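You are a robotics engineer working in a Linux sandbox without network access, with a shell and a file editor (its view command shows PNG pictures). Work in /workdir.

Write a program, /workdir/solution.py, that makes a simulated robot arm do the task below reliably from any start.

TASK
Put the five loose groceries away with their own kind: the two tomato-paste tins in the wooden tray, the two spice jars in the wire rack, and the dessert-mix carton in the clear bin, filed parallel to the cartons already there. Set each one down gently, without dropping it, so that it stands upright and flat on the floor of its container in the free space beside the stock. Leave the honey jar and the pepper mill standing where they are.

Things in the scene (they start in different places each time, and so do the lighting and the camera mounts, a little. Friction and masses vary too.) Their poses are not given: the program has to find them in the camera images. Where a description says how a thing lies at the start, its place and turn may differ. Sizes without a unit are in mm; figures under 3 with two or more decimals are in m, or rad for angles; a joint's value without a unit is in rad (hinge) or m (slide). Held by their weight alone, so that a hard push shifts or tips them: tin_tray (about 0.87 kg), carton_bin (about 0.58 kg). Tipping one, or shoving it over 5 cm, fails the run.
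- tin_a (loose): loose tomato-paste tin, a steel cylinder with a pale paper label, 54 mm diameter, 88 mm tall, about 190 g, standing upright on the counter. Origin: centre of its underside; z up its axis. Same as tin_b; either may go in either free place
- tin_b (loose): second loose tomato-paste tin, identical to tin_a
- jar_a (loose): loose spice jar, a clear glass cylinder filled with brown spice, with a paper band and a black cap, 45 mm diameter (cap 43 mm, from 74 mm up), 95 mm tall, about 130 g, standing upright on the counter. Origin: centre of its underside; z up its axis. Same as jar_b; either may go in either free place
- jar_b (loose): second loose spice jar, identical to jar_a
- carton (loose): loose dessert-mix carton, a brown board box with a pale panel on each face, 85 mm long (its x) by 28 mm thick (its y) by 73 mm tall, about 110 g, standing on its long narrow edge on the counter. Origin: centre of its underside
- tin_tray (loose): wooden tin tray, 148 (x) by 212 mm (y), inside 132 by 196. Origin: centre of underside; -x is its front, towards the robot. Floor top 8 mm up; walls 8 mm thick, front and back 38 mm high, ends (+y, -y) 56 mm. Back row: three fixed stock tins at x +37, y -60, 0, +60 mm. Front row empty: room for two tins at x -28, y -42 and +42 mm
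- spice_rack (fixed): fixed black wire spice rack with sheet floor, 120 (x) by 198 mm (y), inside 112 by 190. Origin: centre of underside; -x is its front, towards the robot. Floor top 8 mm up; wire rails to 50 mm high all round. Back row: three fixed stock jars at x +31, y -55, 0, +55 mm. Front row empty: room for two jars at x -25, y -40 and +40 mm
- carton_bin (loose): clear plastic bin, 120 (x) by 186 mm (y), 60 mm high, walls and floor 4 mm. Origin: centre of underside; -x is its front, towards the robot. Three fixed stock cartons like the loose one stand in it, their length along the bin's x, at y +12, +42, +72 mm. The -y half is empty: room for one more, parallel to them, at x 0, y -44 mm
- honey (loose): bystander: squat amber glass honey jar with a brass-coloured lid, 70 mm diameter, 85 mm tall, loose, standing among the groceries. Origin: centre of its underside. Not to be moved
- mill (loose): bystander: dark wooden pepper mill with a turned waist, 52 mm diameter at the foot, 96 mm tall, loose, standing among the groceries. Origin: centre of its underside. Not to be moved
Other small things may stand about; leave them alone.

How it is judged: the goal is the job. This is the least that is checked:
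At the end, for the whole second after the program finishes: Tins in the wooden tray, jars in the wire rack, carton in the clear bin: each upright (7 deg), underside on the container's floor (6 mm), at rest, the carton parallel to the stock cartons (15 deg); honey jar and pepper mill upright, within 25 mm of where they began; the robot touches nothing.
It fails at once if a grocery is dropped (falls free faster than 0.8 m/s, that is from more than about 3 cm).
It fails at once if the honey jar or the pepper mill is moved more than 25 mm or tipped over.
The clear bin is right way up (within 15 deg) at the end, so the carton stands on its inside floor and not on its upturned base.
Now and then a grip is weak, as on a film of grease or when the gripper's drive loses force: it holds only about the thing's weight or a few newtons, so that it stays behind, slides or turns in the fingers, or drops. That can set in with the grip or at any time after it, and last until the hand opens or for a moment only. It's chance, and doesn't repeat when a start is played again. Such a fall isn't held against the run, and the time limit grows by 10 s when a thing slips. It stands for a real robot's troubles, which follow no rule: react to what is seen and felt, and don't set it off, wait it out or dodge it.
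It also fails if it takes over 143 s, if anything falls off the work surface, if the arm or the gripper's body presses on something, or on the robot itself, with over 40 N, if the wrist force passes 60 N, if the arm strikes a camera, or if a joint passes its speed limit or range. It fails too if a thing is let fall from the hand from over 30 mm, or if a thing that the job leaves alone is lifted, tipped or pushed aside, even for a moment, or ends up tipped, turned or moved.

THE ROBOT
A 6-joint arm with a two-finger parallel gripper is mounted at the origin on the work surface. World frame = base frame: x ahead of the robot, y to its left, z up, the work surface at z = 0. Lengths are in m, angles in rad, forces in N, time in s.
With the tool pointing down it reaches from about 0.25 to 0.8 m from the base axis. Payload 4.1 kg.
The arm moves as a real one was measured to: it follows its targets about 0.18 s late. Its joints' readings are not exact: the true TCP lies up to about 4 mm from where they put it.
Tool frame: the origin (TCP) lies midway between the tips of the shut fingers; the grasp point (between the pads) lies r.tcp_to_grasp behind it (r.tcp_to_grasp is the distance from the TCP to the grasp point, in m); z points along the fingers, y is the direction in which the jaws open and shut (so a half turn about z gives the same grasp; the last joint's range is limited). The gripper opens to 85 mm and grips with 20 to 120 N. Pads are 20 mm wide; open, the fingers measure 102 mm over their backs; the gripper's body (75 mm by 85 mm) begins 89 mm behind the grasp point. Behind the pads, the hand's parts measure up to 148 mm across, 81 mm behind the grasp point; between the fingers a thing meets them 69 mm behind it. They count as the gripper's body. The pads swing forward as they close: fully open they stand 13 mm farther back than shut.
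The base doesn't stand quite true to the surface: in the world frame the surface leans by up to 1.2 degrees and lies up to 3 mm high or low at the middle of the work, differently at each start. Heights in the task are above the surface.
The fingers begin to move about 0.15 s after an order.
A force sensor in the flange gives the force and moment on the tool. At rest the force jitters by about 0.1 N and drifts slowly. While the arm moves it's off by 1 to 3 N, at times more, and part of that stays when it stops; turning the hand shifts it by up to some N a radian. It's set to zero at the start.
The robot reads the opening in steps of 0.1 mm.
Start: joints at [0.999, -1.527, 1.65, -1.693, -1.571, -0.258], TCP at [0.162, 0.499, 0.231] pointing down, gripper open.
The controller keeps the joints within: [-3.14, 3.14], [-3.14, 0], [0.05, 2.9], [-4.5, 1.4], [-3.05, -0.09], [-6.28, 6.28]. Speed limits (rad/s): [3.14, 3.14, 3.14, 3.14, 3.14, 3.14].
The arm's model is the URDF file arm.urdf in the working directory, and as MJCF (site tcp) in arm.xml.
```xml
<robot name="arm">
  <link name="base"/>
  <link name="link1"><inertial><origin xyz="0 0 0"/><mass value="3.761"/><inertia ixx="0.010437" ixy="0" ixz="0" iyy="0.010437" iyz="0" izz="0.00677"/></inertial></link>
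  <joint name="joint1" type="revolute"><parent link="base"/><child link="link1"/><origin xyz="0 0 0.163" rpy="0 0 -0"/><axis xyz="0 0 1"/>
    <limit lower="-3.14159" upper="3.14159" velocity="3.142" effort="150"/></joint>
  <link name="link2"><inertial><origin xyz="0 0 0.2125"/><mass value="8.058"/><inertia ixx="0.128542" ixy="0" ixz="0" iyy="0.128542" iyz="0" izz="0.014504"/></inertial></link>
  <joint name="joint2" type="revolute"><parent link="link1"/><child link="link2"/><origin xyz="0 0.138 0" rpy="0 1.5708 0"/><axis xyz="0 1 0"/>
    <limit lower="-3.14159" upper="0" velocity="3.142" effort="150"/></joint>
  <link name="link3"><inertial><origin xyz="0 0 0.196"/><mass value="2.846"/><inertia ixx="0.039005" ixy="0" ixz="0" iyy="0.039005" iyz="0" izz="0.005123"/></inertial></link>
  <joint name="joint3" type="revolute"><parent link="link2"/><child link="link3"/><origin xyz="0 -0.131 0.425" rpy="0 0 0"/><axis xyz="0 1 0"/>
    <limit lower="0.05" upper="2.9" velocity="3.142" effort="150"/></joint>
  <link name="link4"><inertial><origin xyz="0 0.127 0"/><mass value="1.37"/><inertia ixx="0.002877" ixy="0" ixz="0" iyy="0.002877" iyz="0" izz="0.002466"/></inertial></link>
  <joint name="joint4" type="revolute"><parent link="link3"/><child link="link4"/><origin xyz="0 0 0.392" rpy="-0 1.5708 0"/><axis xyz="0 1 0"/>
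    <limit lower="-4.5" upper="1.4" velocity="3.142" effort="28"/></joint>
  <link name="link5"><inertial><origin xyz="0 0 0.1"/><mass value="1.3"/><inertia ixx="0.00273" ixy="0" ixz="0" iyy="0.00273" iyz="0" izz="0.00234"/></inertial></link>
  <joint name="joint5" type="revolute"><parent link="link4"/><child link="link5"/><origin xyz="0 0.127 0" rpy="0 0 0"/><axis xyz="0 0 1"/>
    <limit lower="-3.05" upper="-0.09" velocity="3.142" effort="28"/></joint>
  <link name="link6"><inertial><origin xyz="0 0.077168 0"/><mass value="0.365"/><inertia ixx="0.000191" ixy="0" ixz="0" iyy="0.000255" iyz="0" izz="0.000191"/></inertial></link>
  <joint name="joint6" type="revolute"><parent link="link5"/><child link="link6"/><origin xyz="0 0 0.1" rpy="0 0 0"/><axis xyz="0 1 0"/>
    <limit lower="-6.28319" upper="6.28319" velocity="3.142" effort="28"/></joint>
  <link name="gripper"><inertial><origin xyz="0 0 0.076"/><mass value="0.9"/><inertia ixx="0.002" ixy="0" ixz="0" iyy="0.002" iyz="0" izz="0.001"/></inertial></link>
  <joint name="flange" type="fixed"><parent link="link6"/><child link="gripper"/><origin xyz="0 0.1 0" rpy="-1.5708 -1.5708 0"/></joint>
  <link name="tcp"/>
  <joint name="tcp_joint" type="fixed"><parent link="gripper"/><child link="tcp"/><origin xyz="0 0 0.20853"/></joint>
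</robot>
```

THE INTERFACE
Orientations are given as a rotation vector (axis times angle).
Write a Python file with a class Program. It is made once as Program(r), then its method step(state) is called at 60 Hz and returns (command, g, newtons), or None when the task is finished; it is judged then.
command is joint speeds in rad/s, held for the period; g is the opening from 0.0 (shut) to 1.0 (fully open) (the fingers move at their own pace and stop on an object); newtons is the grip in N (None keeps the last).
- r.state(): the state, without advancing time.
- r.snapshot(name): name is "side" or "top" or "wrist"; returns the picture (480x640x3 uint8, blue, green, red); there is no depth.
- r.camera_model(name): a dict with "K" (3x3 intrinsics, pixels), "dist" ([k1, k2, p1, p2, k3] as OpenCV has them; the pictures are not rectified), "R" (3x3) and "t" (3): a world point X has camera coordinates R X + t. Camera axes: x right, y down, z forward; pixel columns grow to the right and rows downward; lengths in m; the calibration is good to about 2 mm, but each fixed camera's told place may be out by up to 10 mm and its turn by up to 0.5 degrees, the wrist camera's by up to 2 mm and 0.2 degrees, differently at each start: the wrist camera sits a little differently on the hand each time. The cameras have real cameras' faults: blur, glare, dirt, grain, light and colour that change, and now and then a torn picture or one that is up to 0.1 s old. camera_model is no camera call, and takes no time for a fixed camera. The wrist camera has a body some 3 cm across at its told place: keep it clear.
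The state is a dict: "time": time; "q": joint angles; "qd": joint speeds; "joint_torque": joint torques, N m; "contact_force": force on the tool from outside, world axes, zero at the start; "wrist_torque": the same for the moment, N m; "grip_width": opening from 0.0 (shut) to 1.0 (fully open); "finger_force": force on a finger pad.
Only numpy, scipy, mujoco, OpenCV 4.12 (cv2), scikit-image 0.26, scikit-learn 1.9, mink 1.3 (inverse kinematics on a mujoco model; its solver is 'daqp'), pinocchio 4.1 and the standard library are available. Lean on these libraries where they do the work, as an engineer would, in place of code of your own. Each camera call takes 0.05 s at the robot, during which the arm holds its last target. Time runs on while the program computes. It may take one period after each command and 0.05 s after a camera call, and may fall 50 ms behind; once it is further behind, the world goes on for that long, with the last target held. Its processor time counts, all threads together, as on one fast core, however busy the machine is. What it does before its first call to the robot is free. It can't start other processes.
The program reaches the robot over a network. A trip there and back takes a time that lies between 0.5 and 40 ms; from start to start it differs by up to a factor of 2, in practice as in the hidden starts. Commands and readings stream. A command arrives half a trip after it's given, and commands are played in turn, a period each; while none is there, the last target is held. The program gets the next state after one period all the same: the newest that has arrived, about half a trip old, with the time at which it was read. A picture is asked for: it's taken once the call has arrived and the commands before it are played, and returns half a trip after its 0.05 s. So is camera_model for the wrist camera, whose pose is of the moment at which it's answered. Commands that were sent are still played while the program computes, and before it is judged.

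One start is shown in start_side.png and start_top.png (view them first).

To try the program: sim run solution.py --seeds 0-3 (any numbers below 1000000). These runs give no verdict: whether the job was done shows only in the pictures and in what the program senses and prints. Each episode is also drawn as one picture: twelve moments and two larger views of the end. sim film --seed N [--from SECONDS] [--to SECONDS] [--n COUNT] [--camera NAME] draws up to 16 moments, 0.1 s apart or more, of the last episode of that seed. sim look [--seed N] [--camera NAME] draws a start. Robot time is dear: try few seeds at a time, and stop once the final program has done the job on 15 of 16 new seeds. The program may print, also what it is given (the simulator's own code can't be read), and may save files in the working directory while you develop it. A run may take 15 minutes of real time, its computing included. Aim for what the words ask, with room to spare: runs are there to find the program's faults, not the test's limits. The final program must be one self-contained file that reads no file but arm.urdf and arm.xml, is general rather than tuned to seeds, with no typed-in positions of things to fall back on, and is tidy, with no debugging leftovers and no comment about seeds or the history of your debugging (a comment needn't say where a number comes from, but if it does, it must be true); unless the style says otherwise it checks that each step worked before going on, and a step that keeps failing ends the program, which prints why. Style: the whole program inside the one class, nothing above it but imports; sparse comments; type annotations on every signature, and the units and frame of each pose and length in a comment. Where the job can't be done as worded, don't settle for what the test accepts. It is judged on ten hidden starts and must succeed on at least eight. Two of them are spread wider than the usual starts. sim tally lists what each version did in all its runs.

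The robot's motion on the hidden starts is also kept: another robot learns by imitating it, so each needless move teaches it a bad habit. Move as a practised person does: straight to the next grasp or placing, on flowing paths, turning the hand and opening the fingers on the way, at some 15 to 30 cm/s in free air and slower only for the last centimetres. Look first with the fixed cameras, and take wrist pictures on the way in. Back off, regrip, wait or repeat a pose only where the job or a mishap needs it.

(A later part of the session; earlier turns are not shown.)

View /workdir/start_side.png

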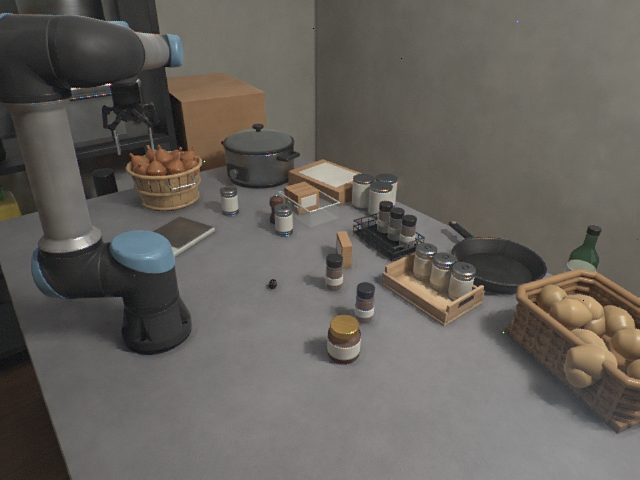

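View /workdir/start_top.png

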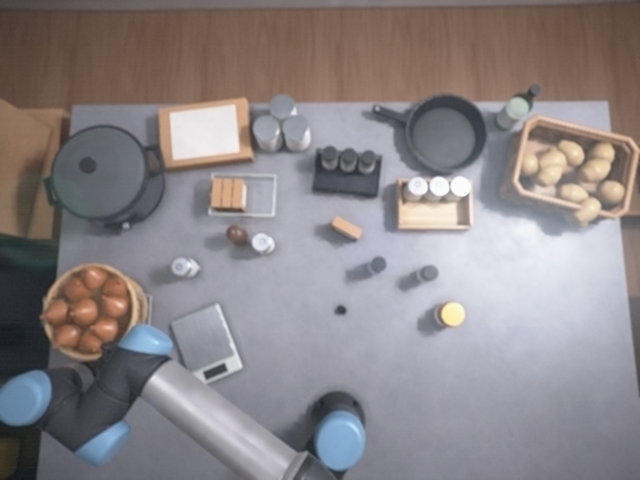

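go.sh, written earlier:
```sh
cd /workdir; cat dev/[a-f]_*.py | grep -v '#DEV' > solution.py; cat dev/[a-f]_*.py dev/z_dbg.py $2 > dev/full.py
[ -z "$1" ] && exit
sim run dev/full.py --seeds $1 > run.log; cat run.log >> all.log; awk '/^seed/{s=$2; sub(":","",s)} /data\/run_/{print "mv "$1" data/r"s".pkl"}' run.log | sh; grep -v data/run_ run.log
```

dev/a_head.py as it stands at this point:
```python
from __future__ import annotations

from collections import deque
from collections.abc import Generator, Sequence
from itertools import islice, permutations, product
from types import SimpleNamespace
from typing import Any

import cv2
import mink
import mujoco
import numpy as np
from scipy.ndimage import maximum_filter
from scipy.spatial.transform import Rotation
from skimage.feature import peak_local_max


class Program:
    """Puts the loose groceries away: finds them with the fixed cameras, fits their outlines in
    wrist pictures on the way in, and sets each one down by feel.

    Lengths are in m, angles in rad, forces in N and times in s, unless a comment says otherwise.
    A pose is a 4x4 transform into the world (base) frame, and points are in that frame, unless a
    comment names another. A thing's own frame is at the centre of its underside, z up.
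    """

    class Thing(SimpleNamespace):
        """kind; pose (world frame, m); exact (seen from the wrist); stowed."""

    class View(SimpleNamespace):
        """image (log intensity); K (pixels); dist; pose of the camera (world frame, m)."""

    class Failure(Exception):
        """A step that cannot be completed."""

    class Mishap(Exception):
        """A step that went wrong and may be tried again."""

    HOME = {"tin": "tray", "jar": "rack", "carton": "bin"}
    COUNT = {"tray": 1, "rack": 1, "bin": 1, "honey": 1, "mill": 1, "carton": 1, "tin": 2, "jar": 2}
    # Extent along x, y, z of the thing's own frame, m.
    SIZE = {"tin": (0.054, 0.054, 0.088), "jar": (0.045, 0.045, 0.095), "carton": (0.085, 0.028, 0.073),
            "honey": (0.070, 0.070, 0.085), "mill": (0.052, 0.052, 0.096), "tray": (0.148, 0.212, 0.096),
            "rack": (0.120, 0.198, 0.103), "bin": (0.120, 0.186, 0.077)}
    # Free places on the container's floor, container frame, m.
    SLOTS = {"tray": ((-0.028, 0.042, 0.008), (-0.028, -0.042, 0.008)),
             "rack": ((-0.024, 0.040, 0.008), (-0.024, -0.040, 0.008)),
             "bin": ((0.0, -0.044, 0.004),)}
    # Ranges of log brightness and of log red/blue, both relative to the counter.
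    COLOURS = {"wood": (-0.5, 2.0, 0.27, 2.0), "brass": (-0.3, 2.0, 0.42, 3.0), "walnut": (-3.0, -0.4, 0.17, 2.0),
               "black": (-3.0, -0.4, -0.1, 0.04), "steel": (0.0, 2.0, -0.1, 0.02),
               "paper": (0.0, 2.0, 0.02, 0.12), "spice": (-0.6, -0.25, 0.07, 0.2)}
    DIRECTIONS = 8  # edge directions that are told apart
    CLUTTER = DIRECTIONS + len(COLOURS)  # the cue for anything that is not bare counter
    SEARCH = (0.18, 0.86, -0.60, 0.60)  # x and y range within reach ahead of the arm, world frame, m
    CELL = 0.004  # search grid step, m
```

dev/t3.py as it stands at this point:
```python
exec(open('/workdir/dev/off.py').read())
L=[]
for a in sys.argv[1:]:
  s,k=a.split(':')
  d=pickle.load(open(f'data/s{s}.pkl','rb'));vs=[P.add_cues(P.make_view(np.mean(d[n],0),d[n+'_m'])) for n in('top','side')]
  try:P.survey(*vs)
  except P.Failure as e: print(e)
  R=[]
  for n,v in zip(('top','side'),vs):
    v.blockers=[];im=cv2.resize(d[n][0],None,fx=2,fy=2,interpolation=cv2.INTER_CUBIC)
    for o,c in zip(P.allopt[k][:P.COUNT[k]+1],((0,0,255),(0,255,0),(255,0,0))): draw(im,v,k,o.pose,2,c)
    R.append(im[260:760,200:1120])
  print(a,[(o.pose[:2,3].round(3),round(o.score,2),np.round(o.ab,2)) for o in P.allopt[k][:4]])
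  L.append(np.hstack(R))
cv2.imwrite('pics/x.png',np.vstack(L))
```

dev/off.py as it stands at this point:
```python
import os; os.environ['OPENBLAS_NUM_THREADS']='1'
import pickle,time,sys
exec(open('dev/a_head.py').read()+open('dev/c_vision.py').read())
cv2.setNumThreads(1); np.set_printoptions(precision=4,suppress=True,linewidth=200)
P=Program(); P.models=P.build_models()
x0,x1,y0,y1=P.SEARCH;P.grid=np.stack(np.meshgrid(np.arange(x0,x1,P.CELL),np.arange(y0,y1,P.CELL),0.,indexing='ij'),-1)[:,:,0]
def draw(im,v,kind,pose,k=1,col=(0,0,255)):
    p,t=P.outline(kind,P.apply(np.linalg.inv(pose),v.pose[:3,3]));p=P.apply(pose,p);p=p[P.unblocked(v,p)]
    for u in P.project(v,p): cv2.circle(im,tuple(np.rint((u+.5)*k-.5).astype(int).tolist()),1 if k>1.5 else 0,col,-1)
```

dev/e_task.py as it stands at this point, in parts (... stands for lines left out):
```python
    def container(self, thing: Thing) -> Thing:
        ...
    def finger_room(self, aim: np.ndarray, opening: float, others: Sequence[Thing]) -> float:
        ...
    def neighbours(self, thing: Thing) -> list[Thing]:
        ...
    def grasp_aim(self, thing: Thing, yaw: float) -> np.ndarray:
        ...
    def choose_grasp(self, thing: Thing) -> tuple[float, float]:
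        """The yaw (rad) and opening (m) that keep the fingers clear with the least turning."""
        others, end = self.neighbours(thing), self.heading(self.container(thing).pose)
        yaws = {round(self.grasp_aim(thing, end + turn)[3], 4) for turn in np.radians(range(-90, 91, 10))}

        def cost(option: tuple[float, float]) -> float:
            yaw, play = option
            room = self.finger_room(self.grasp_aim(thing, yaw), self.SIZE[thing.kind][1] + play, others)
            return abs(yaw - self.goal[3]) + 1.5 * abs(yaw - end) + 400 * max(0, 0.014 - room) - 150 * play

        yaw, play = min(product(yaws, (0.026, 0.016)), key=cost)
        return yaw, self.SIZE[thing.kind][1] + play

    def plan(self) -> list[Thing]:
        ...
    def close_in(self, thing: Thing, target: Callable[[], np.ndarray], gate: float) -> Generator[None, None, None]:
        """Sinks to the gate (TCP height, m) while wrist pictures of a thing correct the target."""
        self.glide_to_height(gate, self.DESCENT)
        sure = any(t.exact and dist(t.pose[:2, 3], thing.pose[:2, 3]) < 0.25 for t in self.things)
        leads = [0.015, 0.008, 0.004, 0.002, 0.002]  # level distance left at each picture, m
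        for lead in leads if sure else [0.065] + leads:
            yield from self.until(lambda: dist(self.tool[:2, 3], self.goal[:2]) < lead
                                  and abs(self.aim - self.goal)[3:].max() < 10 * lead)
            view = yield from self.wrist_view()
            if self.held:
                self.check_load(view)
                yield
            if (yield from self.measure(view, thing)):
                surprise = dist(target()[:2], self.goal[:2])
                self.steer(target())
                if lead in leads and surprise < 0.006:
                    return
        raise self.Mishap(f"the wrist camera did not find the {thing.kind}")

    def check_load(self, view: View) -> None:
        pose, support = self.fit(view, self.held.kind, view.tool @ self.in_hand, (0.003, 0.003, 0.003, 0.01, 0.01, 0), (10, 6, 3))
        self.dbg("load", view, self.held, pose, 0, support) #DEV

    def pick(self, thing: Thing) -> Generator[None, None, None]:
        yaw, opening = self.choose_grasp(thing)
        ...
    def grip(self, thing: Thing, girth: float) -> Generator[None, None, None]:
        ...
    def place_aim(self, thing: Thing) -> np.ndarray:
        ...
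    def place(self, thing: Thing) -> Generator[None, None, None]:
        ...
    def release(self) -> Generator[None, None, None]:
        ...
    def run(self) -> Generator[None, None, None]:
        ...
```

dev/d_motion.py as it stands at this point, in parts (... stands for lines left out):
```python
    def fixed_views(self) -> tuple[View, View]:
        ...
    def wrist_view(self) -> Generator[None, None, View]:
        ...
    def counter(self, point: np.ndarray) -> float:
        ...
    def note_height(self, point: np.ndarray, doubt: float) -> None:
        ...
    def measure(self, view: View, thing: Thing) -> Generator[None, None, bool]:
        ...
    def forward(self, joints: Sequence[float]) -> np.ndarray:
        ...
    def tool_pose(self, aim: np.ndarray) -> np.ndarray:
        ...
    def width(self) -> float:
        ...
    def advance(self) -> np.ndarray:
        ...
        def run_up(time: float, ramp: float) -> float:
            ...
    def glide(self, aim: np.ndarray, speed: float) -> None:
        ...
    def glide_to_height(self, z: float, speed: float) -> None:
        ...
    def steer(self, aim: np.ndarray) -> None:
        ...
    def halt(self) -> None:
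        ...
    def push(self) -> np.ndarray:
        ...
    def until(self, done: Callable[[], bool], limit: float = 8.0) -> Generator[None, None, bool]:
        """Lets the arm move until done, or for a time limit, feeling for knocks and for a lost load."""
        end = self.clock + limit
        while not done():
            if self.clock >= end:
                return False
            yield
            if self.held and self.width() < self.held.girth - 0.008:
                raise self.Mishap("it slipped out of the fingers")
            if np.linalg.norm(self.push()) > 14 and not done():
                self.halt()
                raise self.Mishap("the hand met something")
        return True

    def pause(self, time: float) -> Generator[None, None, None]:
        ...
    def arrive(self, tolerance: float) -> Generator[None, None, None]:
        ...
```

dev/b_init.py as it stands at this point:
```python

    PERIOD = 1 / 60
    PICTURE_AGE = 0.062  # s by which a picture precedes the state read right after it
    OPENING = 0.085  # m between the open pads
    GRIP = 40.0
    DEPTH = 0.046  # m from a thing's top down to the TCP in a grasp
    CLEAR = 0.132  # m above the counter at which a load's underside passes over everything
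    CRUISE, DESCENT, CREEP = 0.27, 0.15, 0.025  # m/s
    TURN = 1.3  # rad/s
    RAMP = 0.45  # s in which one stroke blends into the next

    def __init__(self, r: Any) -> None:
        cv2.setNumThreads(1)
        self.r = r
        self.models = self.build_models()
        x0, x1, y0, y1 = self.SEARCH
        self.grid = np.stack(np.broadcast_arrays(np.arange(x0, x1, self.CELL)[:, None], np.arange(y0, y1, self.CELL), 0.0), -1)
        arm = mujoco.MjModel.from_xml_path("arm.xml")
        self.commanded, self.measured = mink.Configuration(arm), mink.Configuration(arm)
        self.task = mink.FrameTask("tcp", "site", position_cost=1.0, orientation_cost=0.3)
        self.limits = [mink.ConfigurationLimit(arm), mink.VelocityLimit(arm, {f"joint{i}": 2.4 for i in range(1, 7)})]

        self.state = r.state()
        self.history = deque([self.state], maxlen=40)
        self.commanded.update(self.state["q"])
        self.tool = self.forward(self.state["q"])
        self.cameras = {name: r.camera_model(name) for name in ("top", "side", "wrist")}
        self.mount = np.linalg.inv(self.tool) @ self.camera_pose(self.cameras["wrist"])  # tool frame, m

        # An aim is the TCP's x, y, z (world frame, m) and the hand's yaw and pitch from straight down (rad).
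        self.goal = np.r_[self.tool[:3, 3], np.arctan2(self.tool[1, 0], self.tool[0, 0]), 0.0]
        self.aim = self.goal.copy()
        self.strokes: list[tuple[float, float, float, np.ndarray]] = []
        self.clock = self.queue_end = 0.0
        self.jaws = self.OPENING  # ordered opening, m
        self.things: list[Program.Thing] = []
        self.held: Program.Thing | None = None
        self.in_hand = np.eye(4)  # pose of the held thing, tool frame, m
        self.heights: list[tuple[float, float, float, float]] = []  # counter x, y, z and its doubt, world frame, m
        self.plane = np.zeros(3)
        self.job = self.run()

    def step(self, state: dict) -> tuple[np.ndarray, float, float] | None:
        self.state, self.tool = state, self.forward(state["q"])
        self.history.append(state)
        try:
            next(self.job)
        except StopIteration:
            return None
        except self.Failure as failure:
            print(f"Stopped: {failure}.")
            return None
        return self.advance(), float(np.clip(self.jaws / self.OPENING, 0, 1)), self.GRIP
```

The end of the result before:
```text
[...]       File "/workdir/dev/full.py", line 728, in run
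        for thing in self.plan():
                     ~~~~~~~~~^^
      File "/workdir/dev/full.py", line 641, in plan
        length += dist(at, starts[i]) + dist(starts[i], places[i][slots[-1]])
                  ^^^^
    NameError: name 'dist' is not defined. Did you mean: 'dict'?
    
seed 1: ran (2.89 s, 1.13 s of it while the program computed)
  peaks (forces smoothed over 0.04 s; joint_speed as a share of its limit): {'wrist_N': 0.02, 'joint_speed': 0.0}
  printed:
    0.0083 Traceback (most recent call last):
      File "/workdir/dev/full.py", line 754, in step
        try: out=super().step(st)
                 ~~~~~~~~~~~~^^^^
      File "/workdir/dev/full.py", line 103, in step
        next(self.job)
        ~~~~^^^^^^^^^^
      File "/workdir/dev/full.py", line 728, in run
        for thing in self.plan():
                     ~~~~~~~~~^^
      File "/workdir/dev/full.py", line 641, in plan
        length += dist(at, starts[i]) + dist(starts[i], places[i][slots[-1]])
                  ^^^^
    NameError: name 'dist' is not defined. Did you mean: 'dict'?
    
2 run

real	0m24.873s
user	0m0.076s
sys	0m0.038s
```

```bash
cd /workdir; sed -i 's/^from types import/from math import dist\n&/; s/import Generator, Sequence/import Callable, Generator, Sequence/' dev/a_head.py; time sh dev/go.sh 0-1
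```

```text
seed 0: ran (7.4 s, 1.04 s of it while the program computed)
  peaks (forces smoothed over 0.04 s; joint_speed as a share of its limit): {'wrist_N': 4.28, 'joint_speed': 0.34}
  printed:
    3.24 measure carton [-12.6  -4.2  -3.4] [0. 0. 0.] z -3.4 sc 0.92 sup 0.69
    3.62 measure carton [-1.   1.4 -2.8] [ 0.   0.  -0.4] z -5.4 sc 0.65 sup 0.67
    5.28 grip carton w 26.9 ff 39.8  [-0.3 -0.5  4.7] [ 1.8 -5.7 -1.3]
    5.9833 ~~~~~~~^^^^
      File "/workdir/dev/full.py", line 104, in step
        next(self.job)
        ~~~~^^^^^^^^^^
      File "/workdir/dev/full.py", line 731, in run
        yield from self.place(thing)
      File "/workdir/dev/full.py", line 709, in place
        yield from self.close_in(self.container(thing), lambda: self.place_aim(thing), over[2] - 0.062)
      File "/workdir/dev/full.py", line 657, in close_in
        yield from self.until(lambda: dist(self.tool[:2, 3], self.goal[:2]) < lead
                              and abs(self.aim - self.goal)[3:].max() < 10 * lead)
      File "/workdir/dev/full.py", line 579, in until
        raise self.Mishap("it slipped out of the fingers")
    program.Program.Mishap: it slipped out of the fingers
    
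seed 1: ran (7.32 s, 0.91 s of it while the program computed)
  peaks (forces smoothed over 0.04 s; joint_speed as a share of its limit): {'wrist_N': 6.32, 'joint_speed': 0.2}
  printed:
    3.48 measure carton [ 6.9 -6.1  1.2] [ 0.   0.  -0.2] z 1.2 sc 0.82 sup 0.67
    3.84 measure carton [ 1.9 -2.1  0.2] [0.  0.  0.3] z 0.9 sc 0.80 sup 0.76
    5.26 grip carton w 26.5 ff 39.8  [-1.6  0.1  6.5] [-0.1  0.5  0.7]
    5.9083 ~~~~~~~^^^^
      File "/workdir/dev/full.py", line 104, in step
        next(self.job)
        ~~~~^^^^^^^^^^
      File "/workdir/dev/full.py", line 731, in run
        yield from self.place(thing)
      File "/workdir/dev/full.py", line 709, in place
        yield from self.close_in(self.container(thing), lambda: self.place_aim(thing), over[2] - 0.062)
      File "/workdir/dev/full.py", line 657, in close_in
        yield from self.until(lambda: dist(self.tool[:2, 3], self.goal[:2]) < lead
                              and abs(self.aim - self.goal)[3:].max() < 10 * lead)
      File "/workdir/dev/full.py", line 579, in until
        raise self.Mishap("it slipped out of the fingers")
    program.Program.Mishap: it slipped out of the fingers
    
seed 0 drawn, picture: /workdir/pics/film_38_0.png
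seed 1 drawn, picture: /workdir/pics/film_38_1.png
2 run

real	1m5.890s
user	0m0.060s
sys	0m0.045s
```

```bash
cd /workdir; cat > dev/lg.py <<'E'
import pickle,sys,numpy as np
np.set_printoptions(precision=1,suppress=True,linewidth=200)
d=pickle.load(open(f'data/r{sys.argv[1]}.pkl','rb'))
for st,aim,p,j,h in [l for l in d['log'] if float(sys.argv[2])<=l[0]['time']<=float(sys.argv[3])][::int(sys.argv[4])]:
    print('%.2f'%st['time'],aim[:3]*1e3,p*1e3,'j %.0f w %.1f ff %.1f'%(j*1e3,st['grip_width']*85,st['finger_force']),st['contact_force'],st['wrist_torque']*10,int(h))
E
cat > dev/ev.py <<'E'
exec(open('/workdir/dev/off.py').read())
L=[]
for a in sys.argv[1:]:
    s,t0,t1=a.split(':');d=pickle.load(open(f'data/r{s}.pkl','rb'));last=None
    for t,what,k,im,vp,bl,pose,ref in d['ev']:
        if float(t0)<=t<=float(t1):
            v=P.make_view(im,d['cams']['wrist'],vp);v.blockers=bl
            if im is not last: L.append(im.copy());cv2.putText(L[-1],'%s %.1f'%(s,t),(5,470),0,.8,(0,255,255),2)
            last=im;draw(L[-1],v,k,pose,1.0,(0,255,0) if what=='load' else (0,0,255))
while len(L)%3:L.append(L[0]*0)
cv2.imwrite('pics/x.png',np.vstack([np.hstack(L[i:i+3]) for i in range(0,len(L),3)]))
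E
sed -i 's/1 if k>1.5 else 0/1/' dev/off.py
python3 dev/lg.py 0 4.4 6 2; python3 dev/ev.py 0:0:9 1:0:9; sim film --seed 1 --from 4.6 --to 6.2 --n 9 --camera wrist
```

View /workdir/pics/x.png

```text
4.40 [375.7 400.3  55.5] [376.  400.5  85. ] j 54 w 54.0 ff 0.0 [  2.4 -15.9  -0.3] [-5.5 -1.1 -1.7] 0
4.43 [375.7 400.3  50.6] [376.  400.5  80. ] j 54 w 54.0 ff 0.0 [  3.  -15.5   0.1] [-5.2 -1.3 -1.6] 0
4.47 [375.7 400.3  45.8] [376.  400.5  75.1] j 54 w 54.0 ff 0.0 [  3.3 -15.5  -0.1] [-5.5 -1.3 -1.5] 0
4.50 [375.7 400.3  41.4] [376.  400.5  70.1] j 54 w 54.0 ff 0.0 [  3.2 -16.4  -0.2] [-5.6 -1.1 -1.6] 0
4.53 [375.7 400.3  37.3] [376.  400.5  65.1] j 54 w 54.0 ff 0.0 [  3.4 -15.4  -0.4] [-5.5 -1.1 -1.6] 0
4.57 [375.7 400.3  33.8] [376.  400.5  60.2] j 54 w 54.0 ff 0.0 [  3.7 -15.9  -0.6] [-5.4 -1.1 -1.6] 0
4.60 [375.7 400.3  30.8] [376.  400.5  55.3] j 54 w 54.0 ff 0.0 [  3.4 -15.7  -0.1] [-5.6 -1.1 -1.6] 0
4.63 [375.7 400.3  28.3] [375.9 400.4  50.7] j 54 w 54.0 ff 0.0 [  3.1 -15.7  -0.5] [-5.5 -0.9 -1.7] 0
4.67 [375.7 400.3  26.4] [375.9 400.4  46.3] j 54 w 54.0 ff 0.0 [  2.9 -16.3  -1.2] [-5.3 -0.8 -1.5] 0
4.70 [375.7 400.3  25. ] [375.9 400.4  42.2] j 54 w 54.0 ff 0.0 [  2.9 -16.3   0.3] [-5.4 -1.1 -1.6] 0
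4.73 [375.7 400.3  24. ] [375.8 400.4  38.5] j 54 w 54.0 ff 0.0 [  3.4 -16.4  -0.3] [-5.5 -1.  -1.5] 0
4.77 [375.7 400.3  23.5] [375.8 400.3  35.3] j 54 w 54.0 ff 0.0 [  2.5 -16.8  -0.7] [-5.5 -1.1 -1.6] 0
4.80 [375.7 400.3  23.3] [375.7 400.3  32.5] j 54 w 54.0 ff 0.0 [  2.6 -16.   -1. ] [-5.4 -1.  -1.5] 0
4.83 [375.7 400.3  23.2] [375.7 400.3  30.1] j 54 w 54.0 ff 0.0 [  3.2 -16.1  -0.8] [-5.4 -1.2 -1.6] 0
4.87 [375.7 400.3  23.2] [375.7 400.3  28.4] j 0 w 54.0 ff 0.0 [  2.9 -16.6  -0.5] [-5.4 -0.9 -1.5] 0
4.90 [375.7 400.3  23.2] [375.7 400.3  27. ] j 0 w 54.0 ff 0.0 [  3.2 -15.9  -0.6] [-5.3 -1.1 -1.6] 0
4.93 [375.7 400.3  23.2] [375.7 400.3  25.8] j 0 w 54.0 ff 0.0 [  3.3 -15.2  -0.7] [-5.3 -1.  -1.5] 0
4.97 [375.7 400.3  23.2] [375.7 400.3  25. ] j 0 w 54.0 ff 0.0 [  2.8 -15.9  -0.5] [-5.5 -0.9 -1.5] 0
5.00 [375.7 400.3  23.2] [375.7 400.3  24.5] j 0 w 54.0 ff 0.0 [  2.7 -16.1  -0.6] [-5.3 -0.8 -1.6] 0
5.03 [375.7 400.3  23.2] [375.7 400.3  24.1] j 0 w 53.5 ff 0.0 [  2.9 -16.1  -0.4] [-5.4 -1.1 -1.6] 0
5.07 [375.7 400.3  23.2] [375.7 400.3  23.8] j 0 w 49.3 ff 0.0 [  3.  -16.3  -0.5] [-5.5 -1.1 -1.6] 0
5.10 [375.7 400.3  23.2] [375.7 400.3  23.7] j 0 w 44.4 ff 0.0 [  2.7 -16.2  -0.4] [-5.5 -1.  -1.5] 0
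5.13 [375.7 400.3  23.2] [375.7 400.3  23.5] j 0 w 39.4 ff 0.0 [  2.7 -16.3  -0.3] [-5.4 -1.1 -1.5] 0
5.17 [375.7 400.3  23.2] [375.7 400.3  23.4] j 0 w 34.4 ff 0.0 [  2.5 -16.7  -0.1] [-5.5 -1.1 -1.6] 0
5.20 [375.7 400.3  23.2] [375.8 400.3  23.4] j 0 w 29.5 ff 0.0 [  2.3 -16.5  -0.1] [-5.6 -0.9 -1.6] 0
5.23 [375.7 400.3  23.2] [376.  400.4  23.6] j 0 w 26.9 ff 39.4 [  2.5 -16.9   1.1] [-6.4 -0.6 -1.7] 0
5.27 [375.7 400.3  23.2] [376.  400.4  23.6] j 0 w 26.9 ff 39.8 [  2.7 -16.7   4.6] [-6.3 -0.6 -1.5] 0
5.30 [375.7 400.3  23.3] [376.  400.4  23.6] j 0 w 26.9 ff 39.8 [  2.5 -16.6   4.1] [-6.5 -0.2 -1.5] 1
5.33 [375.7 400.3  23.5] [376.  400.5  23.6] j 0 w 26.9 ff 39.8 [  2.3 -16.8   4.5] [-6.7  0.  -1.5] 1
5.37 [375.7 400.3  24.2] [375.9 400.5  23.6] j 0 w 26.9 ff 39.8 [  2.6 -16.8   4.4] [-6.8  0.1 -1.6] 1
5.40 [375.7 400.3  25.4] [376.  400.4  23.6] j 0 w 26.9 ff 39.7 [  2.6 -16.5   3.4] [-6.2 -0.8 -1.5] 1
5.43 [375.7 400.3  27.3] [375.9 400.4  23.6] j 0 w 26.9 ff 39.6 [  3.5 -16.1   0.6] [-4.5 -2.9 -1.7] 1
5.47 [375.7 400.3  30. ] [375.8 400.3  23.7] j 0 w 26.9 ff 39.4 [  2.7 -16.3  -1.3] [-5.5 -1.  -1.6] 1
5.50 [375.7 400.3  33.5] [375.7 400.3  24. ] j 0 w 27.6 ff 13.2 [  2.7 -16.5  -1.9] [-5.6 -1.  -1.6] 1
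5.53 [375.7 400.3  37.7] [375.6 400.2  24.7] j 0 w 27.7 ff 7.8 [  3.2 -16.4  -1.5] [-5.1 -1.3 -1.6] 1
5.57 [375.7 400.3  42.8] [375.6 400.2  25.9] j 0 w 27.7 ff 6.6 [  2.9 -16.5  -1.3] [-5.3 -1.5 -1.6] 1
5.60 [375.7 400.3  48.6] [375.6 400.2  27.6] j 0 w 27.7 ff 6.2 [  2.8 -15.6  -1.3] [-4.9 -1.6 -1.5] 1
5.63 [375.7 400.3  55. ] [375.6 400.2  30. ] j 0 w 27.7 ff 5.8 [  2.6 -15.5  -1.8] [-5.1 -1.8 -1.6] 1
5.67 [375.7 400.3  61.9] [375.6 400.2  33. ] j 0 w 27.7 ff 5.3 [  4.5 -16.1  -1. ] [-5.1 -2.  -1.6] 1
5.70 [375.7 400.3  69.1] [375.6 400.2  36.7] j 0 w 27.7 ff 4.8 [  3.3 -16.4  -1.9] [-5.5 -1.4 -1.6] 1
5.73 [375.7 400.3  76.4] [375.7 400.3  41.1] j 0 w 27.7 ff 4.2 [  3.7 -16.6  -0. ] [-5.4 -1.  -1.6] 1
5.77 [375.7 400.3  83.7] [375.7 400.3  46.1] j 0 w 27.7 ff 3.7 [  2.8 -16.3  -1.3] [-5.7 -0.3 -1.5] 1
5.80 [375.7 400.3  91.1] [375.7 400.3  51.7] j 0 w 27.7 ff 3.5 [  2.8 -16.   -1.3] [-5.7 -0.1 -1.5] 1
5.83 [375.7 400.3  98.4] [375.8 400.3  57.7] j 0 w 27.6 ff 5.0 [  3.5 -16.3  -1.7] [-5.6 -0.6 -1.5] 1
5.87 [375.7 400.3 105.7] [375.9 400.4  64.2] j 0 w 27.4 ff 5.8 [  3.5 -16.8  -0.7] [-5.7 -0.7 -1.7] 1
5.90 [375.8 400.3 113. ] [375.9 400.4  70.9] j 0 w 27.4 ff 6.0 [  2.3 -17.8  -0.2] [-5.9 -0.4 -1.7] 1
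5.93 [376.  400.1 120.1] [376.  400.5  77.8] j 0 w 27.2 ff 6.1 [  4.  -15.6  -0.6] [-5.6 -0.8 -1.6] 1
5.97 [376.5 399.7 126.8] [376.1 400.5  84.8] j 0 w 22.8 ff 0.0 [  3.9 -16.    0.8] [-5.3 -1.  -1.6] 1
picture: /workdir/pics/part_0_1.png
```

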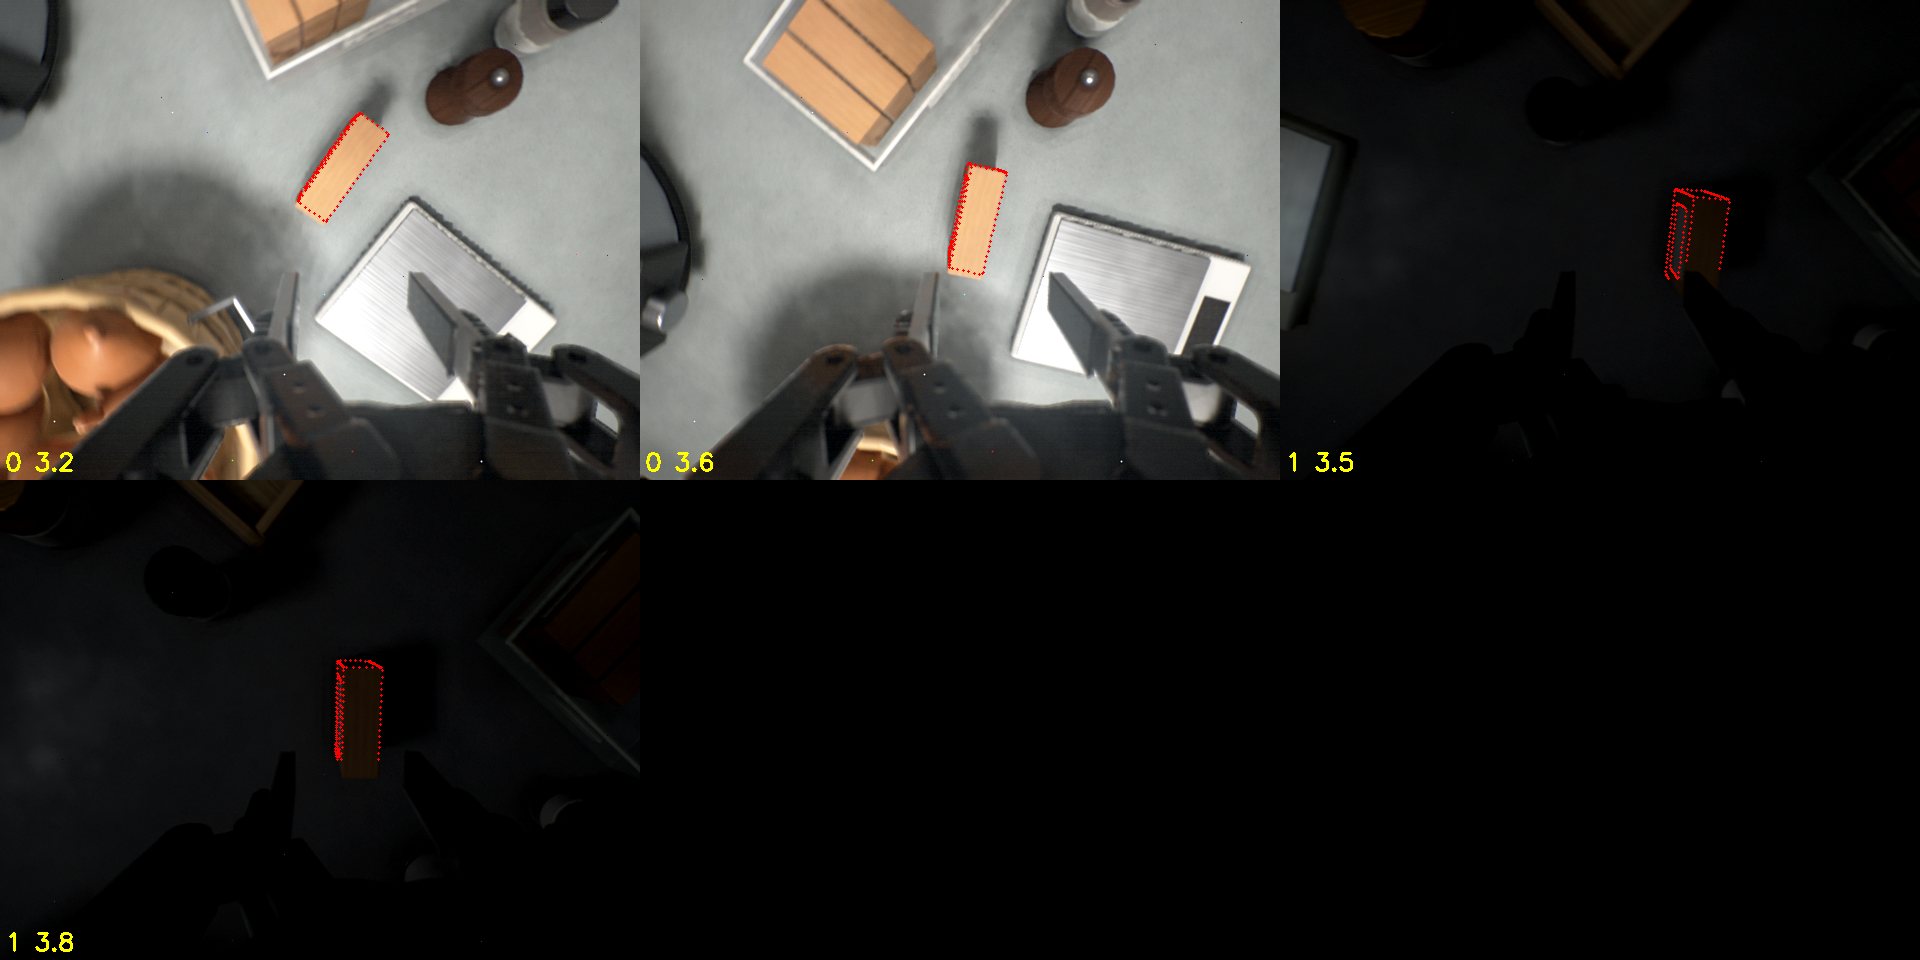

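```bash
cd /workdir; python3 dev/lg.py 1 5.2 6 4; python3 - <<'E'
s=open('dev/e_task.py').read()
s=s[:s.index("    def check_load")].replace("range(-90, 91, 10)","range(-120, 121, 10)")
s=s.replace('''                self.check_load(view)
                yield
''','''                yield from self.check_load(view)
''')
s+='''    def check_load(self, view: View) -> Generator[None, None, None]:
        """Sees whether the held thing has slid or turned between the pads."""
        local = self.View(**{**vars(view), "pose": self.mount, "blockers": [(np.eye(4), view.blockers[0][1])]})
        spread = (0.003, 0.002, 0.004, 0.01, 0.05, 0.01)
        pose, support = self.fit(local, self.held.kind, self.in_hand, spread, (8, 5, 3))
        self.dbg("load", view, self.held, view.tool @ pose, 0, support) #DEV
        yield

    def approach(self, thing: Thing, target: Callable[[], np.ndarray], opening: float) -> Generator[None, None, None]:
        over = target()
        over[2] = self.counter(over) + (0.160 if any(t.exact for t in self.things) else 0.185)
        self.glide(over, self.CRUISE)
        yield from self.until(lambda: self.tool[2, 3] > 0.115)
        self.jaws = opening
        yield from self.close_in(thing, target, self.counter(over) + 0.100)

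    def grip(self, thing: Thing, aim: np.ndarray, girth: float) -> Generator[None, None, None]:
        self.glide(aim, self.DESCENT)
        yield from self.arrive(0.008)
        self.jaws = 0.0
        yield from self.pause(0.2)
        yield from self.until(lambda: self.width() < girth + 0.005
                              and abs(self.history[-4]["grip_width"] - self.state["grip_width"]) < 0.004, 1.0)
        self.dbg("grip", None, thing) #DEV
        if abs(self.width() - girth) > 0.005:
            raise self.Mishap("the fingers did not close on it")
        self.held, self.in_hand, thing.girth = thing, np.linalg.inv(self.tool) @ thing.pose, self.width()
        self.in_hand[1, 3] -= self.apply(np.linalg.inv(self.tool), self.middle(thing))[1]  # the pads centre it
        self.firm = True

    def pick(self, thing: Thing) -> Generator[None, None, None]:
        if self.goal[2] < 0.1:  # the fingers are still on either side of it
            yaw = self.goal[3]
        else:
            yaw, opening = self.choose_grasp(thing)
            yield from self.approach(thing, lambda: self.grasp_aim(thing, yaw), opening)
        yield from self.grip(thing, self.grasp_aim(thing, yaw), self.SIZE[thing.kind][1])

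    def rest_aim(self, spot: np.ndarray, yaw: float) -> np.ndarray:
        """The aim at which the held thing stands on a spot (world frame, m)."""
        aim = np.r_[0, 0, 0, yaw, 0]
        aim[:3] = spot - self.apply(self.tool_pose(aim), self.in_hand[:3, 3])
        return aim

    def carry(self, aim: np.ndarray) -> None:
        height = aim[2] + self.CLEAR
        self.glide_to_height(max(height + self.counter(self.goal) - self.counter(aim), self.goal[2]), self.LIFT)
        self.glide(np.r_[aim[:2], height, aim[3:]], self.CRUISE)

    def touch_down(self, floor: float) -> Generator[None, None, float]:
        """Lowers until the load is borne; returns how far above the expected TCP height that was (m)."""
        self.glide_to_height(min(floor + 0.011, self.goal[2]), self.DESCENT)
        self.glide_to_height(floor - (0.014 if self.firm else 0.003), self.CREEP)
        yield from self.until(lambda: self.push()[2] > (3 if self.tool[2, 3] < floor + 0.012 else 7) or not self.strokes)
        self.halt()
        self.dbg("touch", None, self.held, self.tool[2, 3] - floor) #DEV
        return self.tool[2, 3] - floor

    def release(self) -> Generator[None, None, None]:
        self.held, self.jaws = None, min(self.width() + 0.016, self.OPENING)
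        yield from self.pause(0.15)
        if not (yield from self.until(lambda: self.width() > self.jaws - 0.010, 1.5)):
            raise self.Failure("the fingers do not open")

    def withdraw(self) -> None:
        self.glide_to_height(max(self.counter(self.goal) + 0.140, self.goal[2]), self.LIFT)

    def place(self, thing: Thing) -> Generator[None, None, None]:
        container = self.container(thing)

        def target() -> np.ndarray:
            return self.rest_aim(self.apply(container.pose, thing.slot), self.heading(container.pose))

        self.carry(target())
        yield from self.close_in(container, target, target()[2] + 0.068)
        early = yield from self.touch_down(target()[2])
        thing.pose = self.tool @ self.in_hand
        yield from self.release()
        self.withdraw()
        if not (yield from self.measure((yield from self.wrist_view()), thing)):
            raise self.Mishap("it does not stand in its place")
        thing.stowed = True

    # ---- Recovery

    def free_spot(self, thing: Thing) -> np.ndarray:
        """The nearest bare place on the counter for the held thing (world frame, m)."""
        here = self.tool[:3, 3] * (1, 1, 0)
        spots = (here + self.around(0.16, 0.02)).reshape(-1, 3)
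        room = self.SIZE[thing.kind][0] / 2 + 0.025
        for spot in sorted(spots, key=lambda p: dist(p, here)):
            if dist(spot, here) + 0.02 > dist(thing.pose[:2, 3], here[:2]):
                break
            column, row = self.project(self.top, (spot + self.around(room, 0.005)).reshape(-1, 3)).astype(int).T
            if (self.top.cues[self.CLUTTER, row, column].mean() < 0.02
                    and all(self.gap(spot + (0, 0, 0.03), t) > room for t in self.things if t is not thing)):
                return spot + (0, 0, self.counter(spot))
        return thing.pose[:3, 3]

    def put_down(self, thing: Thing) -> Generator[None, None, None]:
        self.halt()
        aim = self.rest_aim(self.free_spot(thing), self.goal[3])
        if dist(aim[:2], self.goal[:2]) > 0.01:
            self.carry(aim)
        yield from self.touch_down(aim[2])
        thing.pose = self.tool @ self.in_hand
        thing.pose[2, 3] = self.counter(thing.pose[:3, 3])
        yield from self.release()

    def recover(self, thing: Thing) -> Generator[None, None, None]:
        self.firm = False
        if self.held and self.width() > thing.girth - 0.006:
            barely_lifted = dist((self.tool @ self.in_hand)[:3, 3], thing.pose[:3, 3]) < 0.02
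            try:
                yield from self.put_down(thing)
                if barely_lifted:
                    return
            except self.Mishap as mishap:
                print(f"{thing.kind}: {mishap}")
        self.halt()
        self.held = None
        self.withdraw()
        yield from self.arrive(0.01)
        thing.pose = self.pose((*self.tool[:2, 3], self.counter(self.goal)), self.goal[3])

    def run(self) -> Generator[None, None, None]:
        self.top, side = self.fixed_views()
        self.things = self.survey(self.top, side)
        for thing in self.plan():
            for attempt in range(5):
                try:
                    if attempt:
                        yield from self.recover(thing)
                    yield from self.pick(thing)
                    yield from self.place(thing)
                    break
                except self.Mishap as mishap:
                    print(f"{self.state['time']:.1f} s, {thing.kind}: {mishap}")
                    if "find" in str(mishap): raise self.Failure("x") #DEV
            else:
                raise self.Failure(f"a {thing.kind} could not be put away")
        yield from self.arrive(0.003)
'''
open('dev/e_task.py','w').write(s)
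s=open('dev/d_motion.py').read()
s=s.replace('''            if np.linalg.norm(self.push()) > 14''','''            if self.held and self.firm and self.state["finger_force"] < 0.5 * self.GRIP:
                self.firm = False
                if dist(self.tool[:2, 3], self.goal[:2]) > 0.08:  # otherwise its place is the nearest support
                    raise self.Mishap("the grip is weak")
            if np.linalg.norm(self.push()) > 14''')
open('dev/d_motion.py','w').write(s)
s=open('dev/b_init.py').read().replace("CRUISE, DESCENT, CREEP = 0.27, 0.15,","CRUISE, LIFT, DESCENT, CREEP = 0.27, 0.22, 0.16,").replace("        self.in_hand =","        self.firm = False  # the grip has its full force\n        self.in_hand =").replace("0.132","0.130")
open('dev/b_init.py','w').write(s)
E
time sh dev/go.sh 0-3
```

```text
5.21 [483.1  68.   27.7] [483.4  68.   28.1] j 0 w 26.5 ff 39.8 [-3.8 -1.2  6.1] [-0.2  4.9  0.2] 0
5.28 [483.1  68.   27.8] [483.4  68.   28.1] j 0 w 26.5 ff 39.8 [-3.8 -1.   7. ] [-0.6  4.7  0.2] 1
5.34 [483.1  68.   28.7] [483.4  68.   28.1] j 0 w 26.5 ff 39.8 [-4.  -1.   6.9] [-0.4  4.9  0.2] 1
5.41 [483.1  68.   31.8] [483.4  68.   28.1] j 0 w 26.5 ff 39.6 [-2.2 -1.1  1.8] [-0.8 -1.8  0.3] 1
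5.47 [483.1  68.   37.9] [483.1  68.   28.5] j 0 w 27.3 ff 15.9 [-3.  -0.7 -1.2] [0.1 0.1 0. ] 1
5.54 [483.1  68.   47.3] [482.9  68.1  30.4] j 0 w 27.4 ff 13.2 [-1.8 -0.6 -1.4] [0.  0.  0.1] 1
5.61 [483.1  68.   59.5] [482.9  68.1  34.4] j 0 w 27.4 ff 11.6 [-3.2 -0.2 -2.2] [-0.1  0.1  0.2] 1
5.67 [483.1  68.   73.6] [482.9  68.1  41.2] j 0 w 27.4 ff 9.8 [-2.5  0.1 -1.7] [0.3 0.3 0.2] 1
5.74 [483.1  68.   88.2] [483.   68.   50.5] j 0 w 27.4 ff 7.8 [-3.1 -0.3 -1.2] [ 0.6  0.4 -0. ] 1
5.81 [483.1  68.  102.9] [483.2  68.   62.2] j 0 w 26.9 ff 11.9 [-3.3 -1.1 -2.3] [0.2 0.4 0.1] 1
5.88 [483.2  68.  117.5] [483.4  68.   75.3] j 0 w 24.1 ff 0.0 [-2.8 -0.3 -0.6] [-0.   0.1  0.1] 1
seed 0: ran (16.14 s, 1.07 s of it while the program computed)
  peaks (forces smoothed over 0.04 s; joint_speed as a share of its limit): {'wrist_N': 21.05, 'joint_speed': 0.53}
  printed:
    3.27 measure carton [-12.7  -3.9  -3.3] [0. 0. 0.] z -3.3 sc 0.92 sup 0.69
    3.64 measure carton [-0.7  1.2 -2.4] [ 0.   0.  -0.4] z -4.8 sc 0.61 sup 0.75
    5.19 grip carton w 26.9 ff 39.9  [-1.2 -0.8  4.9] [ 1.6 -5.3 -1.2]
    7.08 load carton [-0.9 -1.7  1.6] [-0.4  1.3  0.7] z 125.1 sc 0.00 sup 0.66
    7.12 measure bin [-8.5  2.5  5.2] [0.  0.  0.1] z 3.2 sc 0.59 sup 0.51
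    7.21 load carton [-0.3 -0.3  4.9] [ 0.3  1.4 -0.1] z 116.3 sc 0.00 sup 0.76
    7.24 measure bin [ 3.1 -3.1  6.5] [0.  0.  1.2] z 5.7 sc 0.57 sup 0.59
    8.64 touch carton w 26.9 ff 40.9 -4.993405813898691 [-2.8 -1.1  6.7] [10.5 -1.6  1. ]
    8.95 measure carton [ 0.9 -0.6  2.8] [-0.  -0.   0.9] z 2.5 sc 0.53 sup 0.78
    10.68 measure tin [11.   4.6  1.4] [0. 0. 0.] z 0.5 sc 0.62 sup 0.79
    11.08 measure tin [-0.5 -1.9  0.9] [0. 0. 0.] z 1.3 sc 0.57 sup 0.86
    12.2 s, tin: the hand met something
    12.2 s, tin: the hand met something
    13.23 measure tin [-14.3 -13.    0.4] [ 0.  0. -0.] z 0.8 sc 0.31 sup 0.45
    13.77 measure tin [-27.3  27.5  -0.1] [ 0.  0. -0.] z 0.3 sc 0.42 sup 0.25
    13.88 measure tin [-27.7  29.7  -0.6] [ 0.  0. -0.] z -0.2 sc 0.41 sup 0.08
    14.00 measure tin [  3.4 -21.6  -0.4] [ 0.  0. -0.] z -0.0 sc 0.42 sup 0.46
    14.70 measure tin [ 7.6 -6.7 -0.1] [ 0.  0. -0.] z 0.3 sc 0.38 sup 0.50
    14.7 s, tin: the wrist camera did not find the tin
    Stopped: x.
seed 1: ran (15.63 s, 1.22 s of it while the program computed)
  peaks (forces smoothed over 0.04 s; joint_speed as a share of its limit): {'wrist_N': 21.1, 'joint_speed': 0.47}
  printed:
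    3.78 measure carton [ 7.  -6.3  0.6] [ 0.   0.  -0.1] z 0.6 sc 0.82 sup 0.70
    4.15 measure carton [ 1.8 -2.1  0.6] [0.  0.  0.1] z 1.0 sc 0.79 sup 0.74
    5.47 grip carton w 26.5 ff 39.8  [-1.7 -0.4  6.8] [-0.1  0.4  0.5]
    7.53 load carton [-1.3 -0.5 -1.7] [-0.5  0.5  1.2] z 122.1 sc 0.00 sup 0.71
    7.57 measure bin [-2.3  0.9  4.5] [0.  0.  1.1] z 4.8 sc 0.76 sup 0.62
    8.92 touch carton w 26.5 ff 40.5 -3.71269100348838 [0.6 0.  3.7] [ 4.6 -2.4  1.5]
    9.22 measure carton [-0.   1.   0.5] [-0.   0.   0.1] z 3.2 sc 0.66 sup 0.84
    10.82 measure jar [ 8.2  3.1 -2.1] [0. 0. 0.] z -0.0 sc 0.30 sup 0.58
    10.93 measure jar [-4.7 -5.6 -1. ] [0. 0. 0.] z 1.0 sc 0.37 sup 0.79
    11.04 measure jar [-0.7 -0.2 -0.7] [0. 0. 0.] z 1.3 sc 0.31 sup 0.64
    12.2 s, jar: the hand met something
    13.30 measure jar [-18.2 -15.1  -0.7] [0. 0. 0.] z 1.2 sc 0.25 sup 0.51
    13.86 measure jar [-29.9  -1.7   0.4] [0. 0. 0.] z 2.2 sc 0.11 sup 0.46
    13.97 measure jar [-32.6  -8.5  -0. ] [0. 0. 0.] z 1.8 sc 0.12 sup 0.51
    14.08 measure jar [-30.5  -0.1   0.4] [0. 0. 0.] z 2.2 sc 0.11 sup 0.42
    14.20 measure jar [-30.6  -2.4  -0.4] [0. 0. 0.] z 1.4 sc 0.12 sup 0.39
    14.2 s, jar: the wrist camera did not find the jar
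    Stopped: x.
seed 2: ran (7.96 s, 1.07 s of it while the program computed)
  peaks (forces smoothed over 0.04 s; joint_speed as a share of its limit): {'wrist_N': 13.44, 'joint_speed': 0.19}
  printed:
    3.01 measure tin [-17.2  -2.    4.7] [0. 0. 0.] z 4.7 sc 0.65 sup 0.57
    3.33 measure tin [2.2 0.3 5. ] [0. 0. 0.] z 6.5 sc 0.60 sup 0.75
    4.5 s, tin: the hand met something
    4.5 s, tin: the hand met something
    5.51 measure tin [-27.6   2.4  -0.3] [ 0.  0. -0.] z 2.3 sc 0.47 sup 0.26
    5.62 measure tin [-11.5 -10.1   0.8] [ 0.  0. -0.] z 3.4 sc 0.43 sup 0.36
    5.73 measure tin [-13.4 -11.7   1.1] [ 0.  0. -0.] z 3.7 sc 0.43 sup 0.48
    6.40 measure tin [-29.6  31.   -0.2] [ 0.  0. -0.] z 2.6 sc 0.23 sup 0.35
    6.52 measure tin [-27.9  30.8   0. ] [ 0.  0. -0.] z 2.8 sc 0.20 sup 0.22
    6.5 s, tin: the wrist camera did not find the tin
    Stopped: x.
seed 3: ran (32.11 s, 1.06 s of it while the program computed)
  peaks (forces smoothed over 0.04 s; joint_speed as a share of its limit): {'wrist_N': 31.95, 'joint_speed': 0.38}
  printed:
    2.68 measure carton [-2.3  8.5 -3. ] [0. 0. 3.] z -3.0 sc 0.53 sup 0.78
    2.92 measure carton [ 1.1  0.1 -3.8] [0.  0.  1.4] z -6.0 sc 0.70 sup 0.77
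    4.40 grip carton w 26.7 ff 39.7  [-1.5 -1.2  6.1] [ 1.9 -5.8 -1.4]
    8.15 load carton [-0.1 -0.6  7.6] [ 1.2 -0.4  0.5] z 141.7 sc 0.00 sup 0.86
    8.18 measure bin [6.  0.8 3.9] [0.  0.  1.2] z 4.3 sc 0.67 sup 0.62
    8.47 load carton [ 0.  -0.2  8.9] [ 1.1 -0.2  0.4] z 132.7 sc 0.00 sup 0.80
    8.50 measure bin [ 2.5 -3.1 -0.6] [0.  0.  1.2] z 2.6 sc 0.76 sup 0.69
    9.95 touch carton w 26.7 ff 40.1 -6.294980108019349 [-1.   0.1  3.1] [ 2.2 -9.  -0.3]
    10.27 measure carton [-1.1  0.3 -0.5] [-0.   0.  -2.4] z 0.2 sc 0.67 sup 0.78
    11.75 measure tin [-1.2  1.   0.8] [0. 0. 0.] z 4.6 sc 0.80 sup 0.81
    12.97 grip tin w 51.6 ff 43.8  [0.3 0.1 6.3] [ 1.6 -7.9 -0.7]
    13.5 s, tin: the grip is weak
    14.22 touch tin w 50.9 ff 52.6 6.912498334439202 [-0.   1.1 11.5] [ 1.6 -7.9 -0.7]
    15.38 measure tin [-0.3  0.6  0. ] [0. 0. 0.] z 2.7 sc 0.84 sup 0.85
    17.00 grip tin w 51.6 ff 43.9  [0.3 0.5 6.9] [ 1.6 -7.9 -0.7]
    19.47 load tin [-0.3  0.4  0.9] [-0.4  0.6 -0. ] z 138.6 sc 0.00 sup 0.61
    19.50 measure tray [-1.   0.2  3.5] [ 0.   0.  -1.3] z 3.1 sc 0.45 sup 0.61
    19.77 load tin [0.2 0.1 1. ] [-0.6  0.2 -0. ] z 129.2 sc 0.00 sup 0.70
    19.80 measure tray [ 0.  -0.8  2.3] [ 0.   0.  -0.3] z 2.9 sc 0.54 sup 0.67
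    20.77 touch tin w 51.6 ff 45.8 6.8774344531399505 [-1.5 -1.2 12.4] [ 7.4 -6.5  0.1]
    21.08 measure tin [1.9 0.4 2. ] [-0. -0. -0.] z 17.9 sc 0.22 sup 0.77
    23.10 measure jar [ 1.4  2.  -1.6] [0. 0. 0.] z 0.1 sc 0.73 sup 0.67
    24.2 s, jar: the hand met something
    24.2 s, jar: the hand met something
    25.20 measure jar [-14.7 -13.7   0.2] [0. 0. 0.] z 1.9 sc 0.44 sup 0.52
    25.73 measure jar [16.6 31.1 -0.4] [0. 0. 0.] z 1.3 sc 0.32 sup 0.40
    25.85 measure jar [19.4 17.3 -1.1] [0. 0. 0.] z 0.6 sc 0.31 sup 0.47
    26.57 measure jar [-11.1 -17.    0.9] [0. 0. 0.] z 2.5 sc 0.66 sup 0.67
    27.25 measure jar [1.2 1.6 0.6] [0. 0. 0.] z 2.3 sc 0.73 sup 0.70
    28.4 s, jar: the hand met something
    28.4 s, jar: the hand met something
    29.32 measure jar [ -7.3 -12.8   1.1] [0. 0. 0.] z 2.9 sc 0.45 sup 0.59
    29.80 measure jar [-18.  -20.    0.5] [0. 0. 0.] z 2.3 sc 0.28 sup 0.41
    29.91 measure jar [10.4 14.7  1.1] [0. 0. 0.] z 3.0 sc 0.42 sup 0.54
    30.57 measure jar [-4.2 30.  -0.1] [0. 0. 0.] z 1.8 sc 0.29 sup 0.41
    30.68 measure jar [-5.1 30.6 -0.5] [0. 0. 0.] z 1.4 sc 0.28 sup 0.37
    30.7 s, jar: the wrist camera did not find the jar
    Stopped: x.
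seed 0 drawn, picture: /workdir/pics/film_42_0.png
seed 1 drawn, picture: /workdir/pics/film_42_1.png
seed 2 drawn, picture: /workdir/pics/film_42_2.png
seed 3 drawn, picture: /workdir/pics/film_42_3.png
4 run

real	2m15.002s
user	0m0.073s
sys	0m0.043s
```

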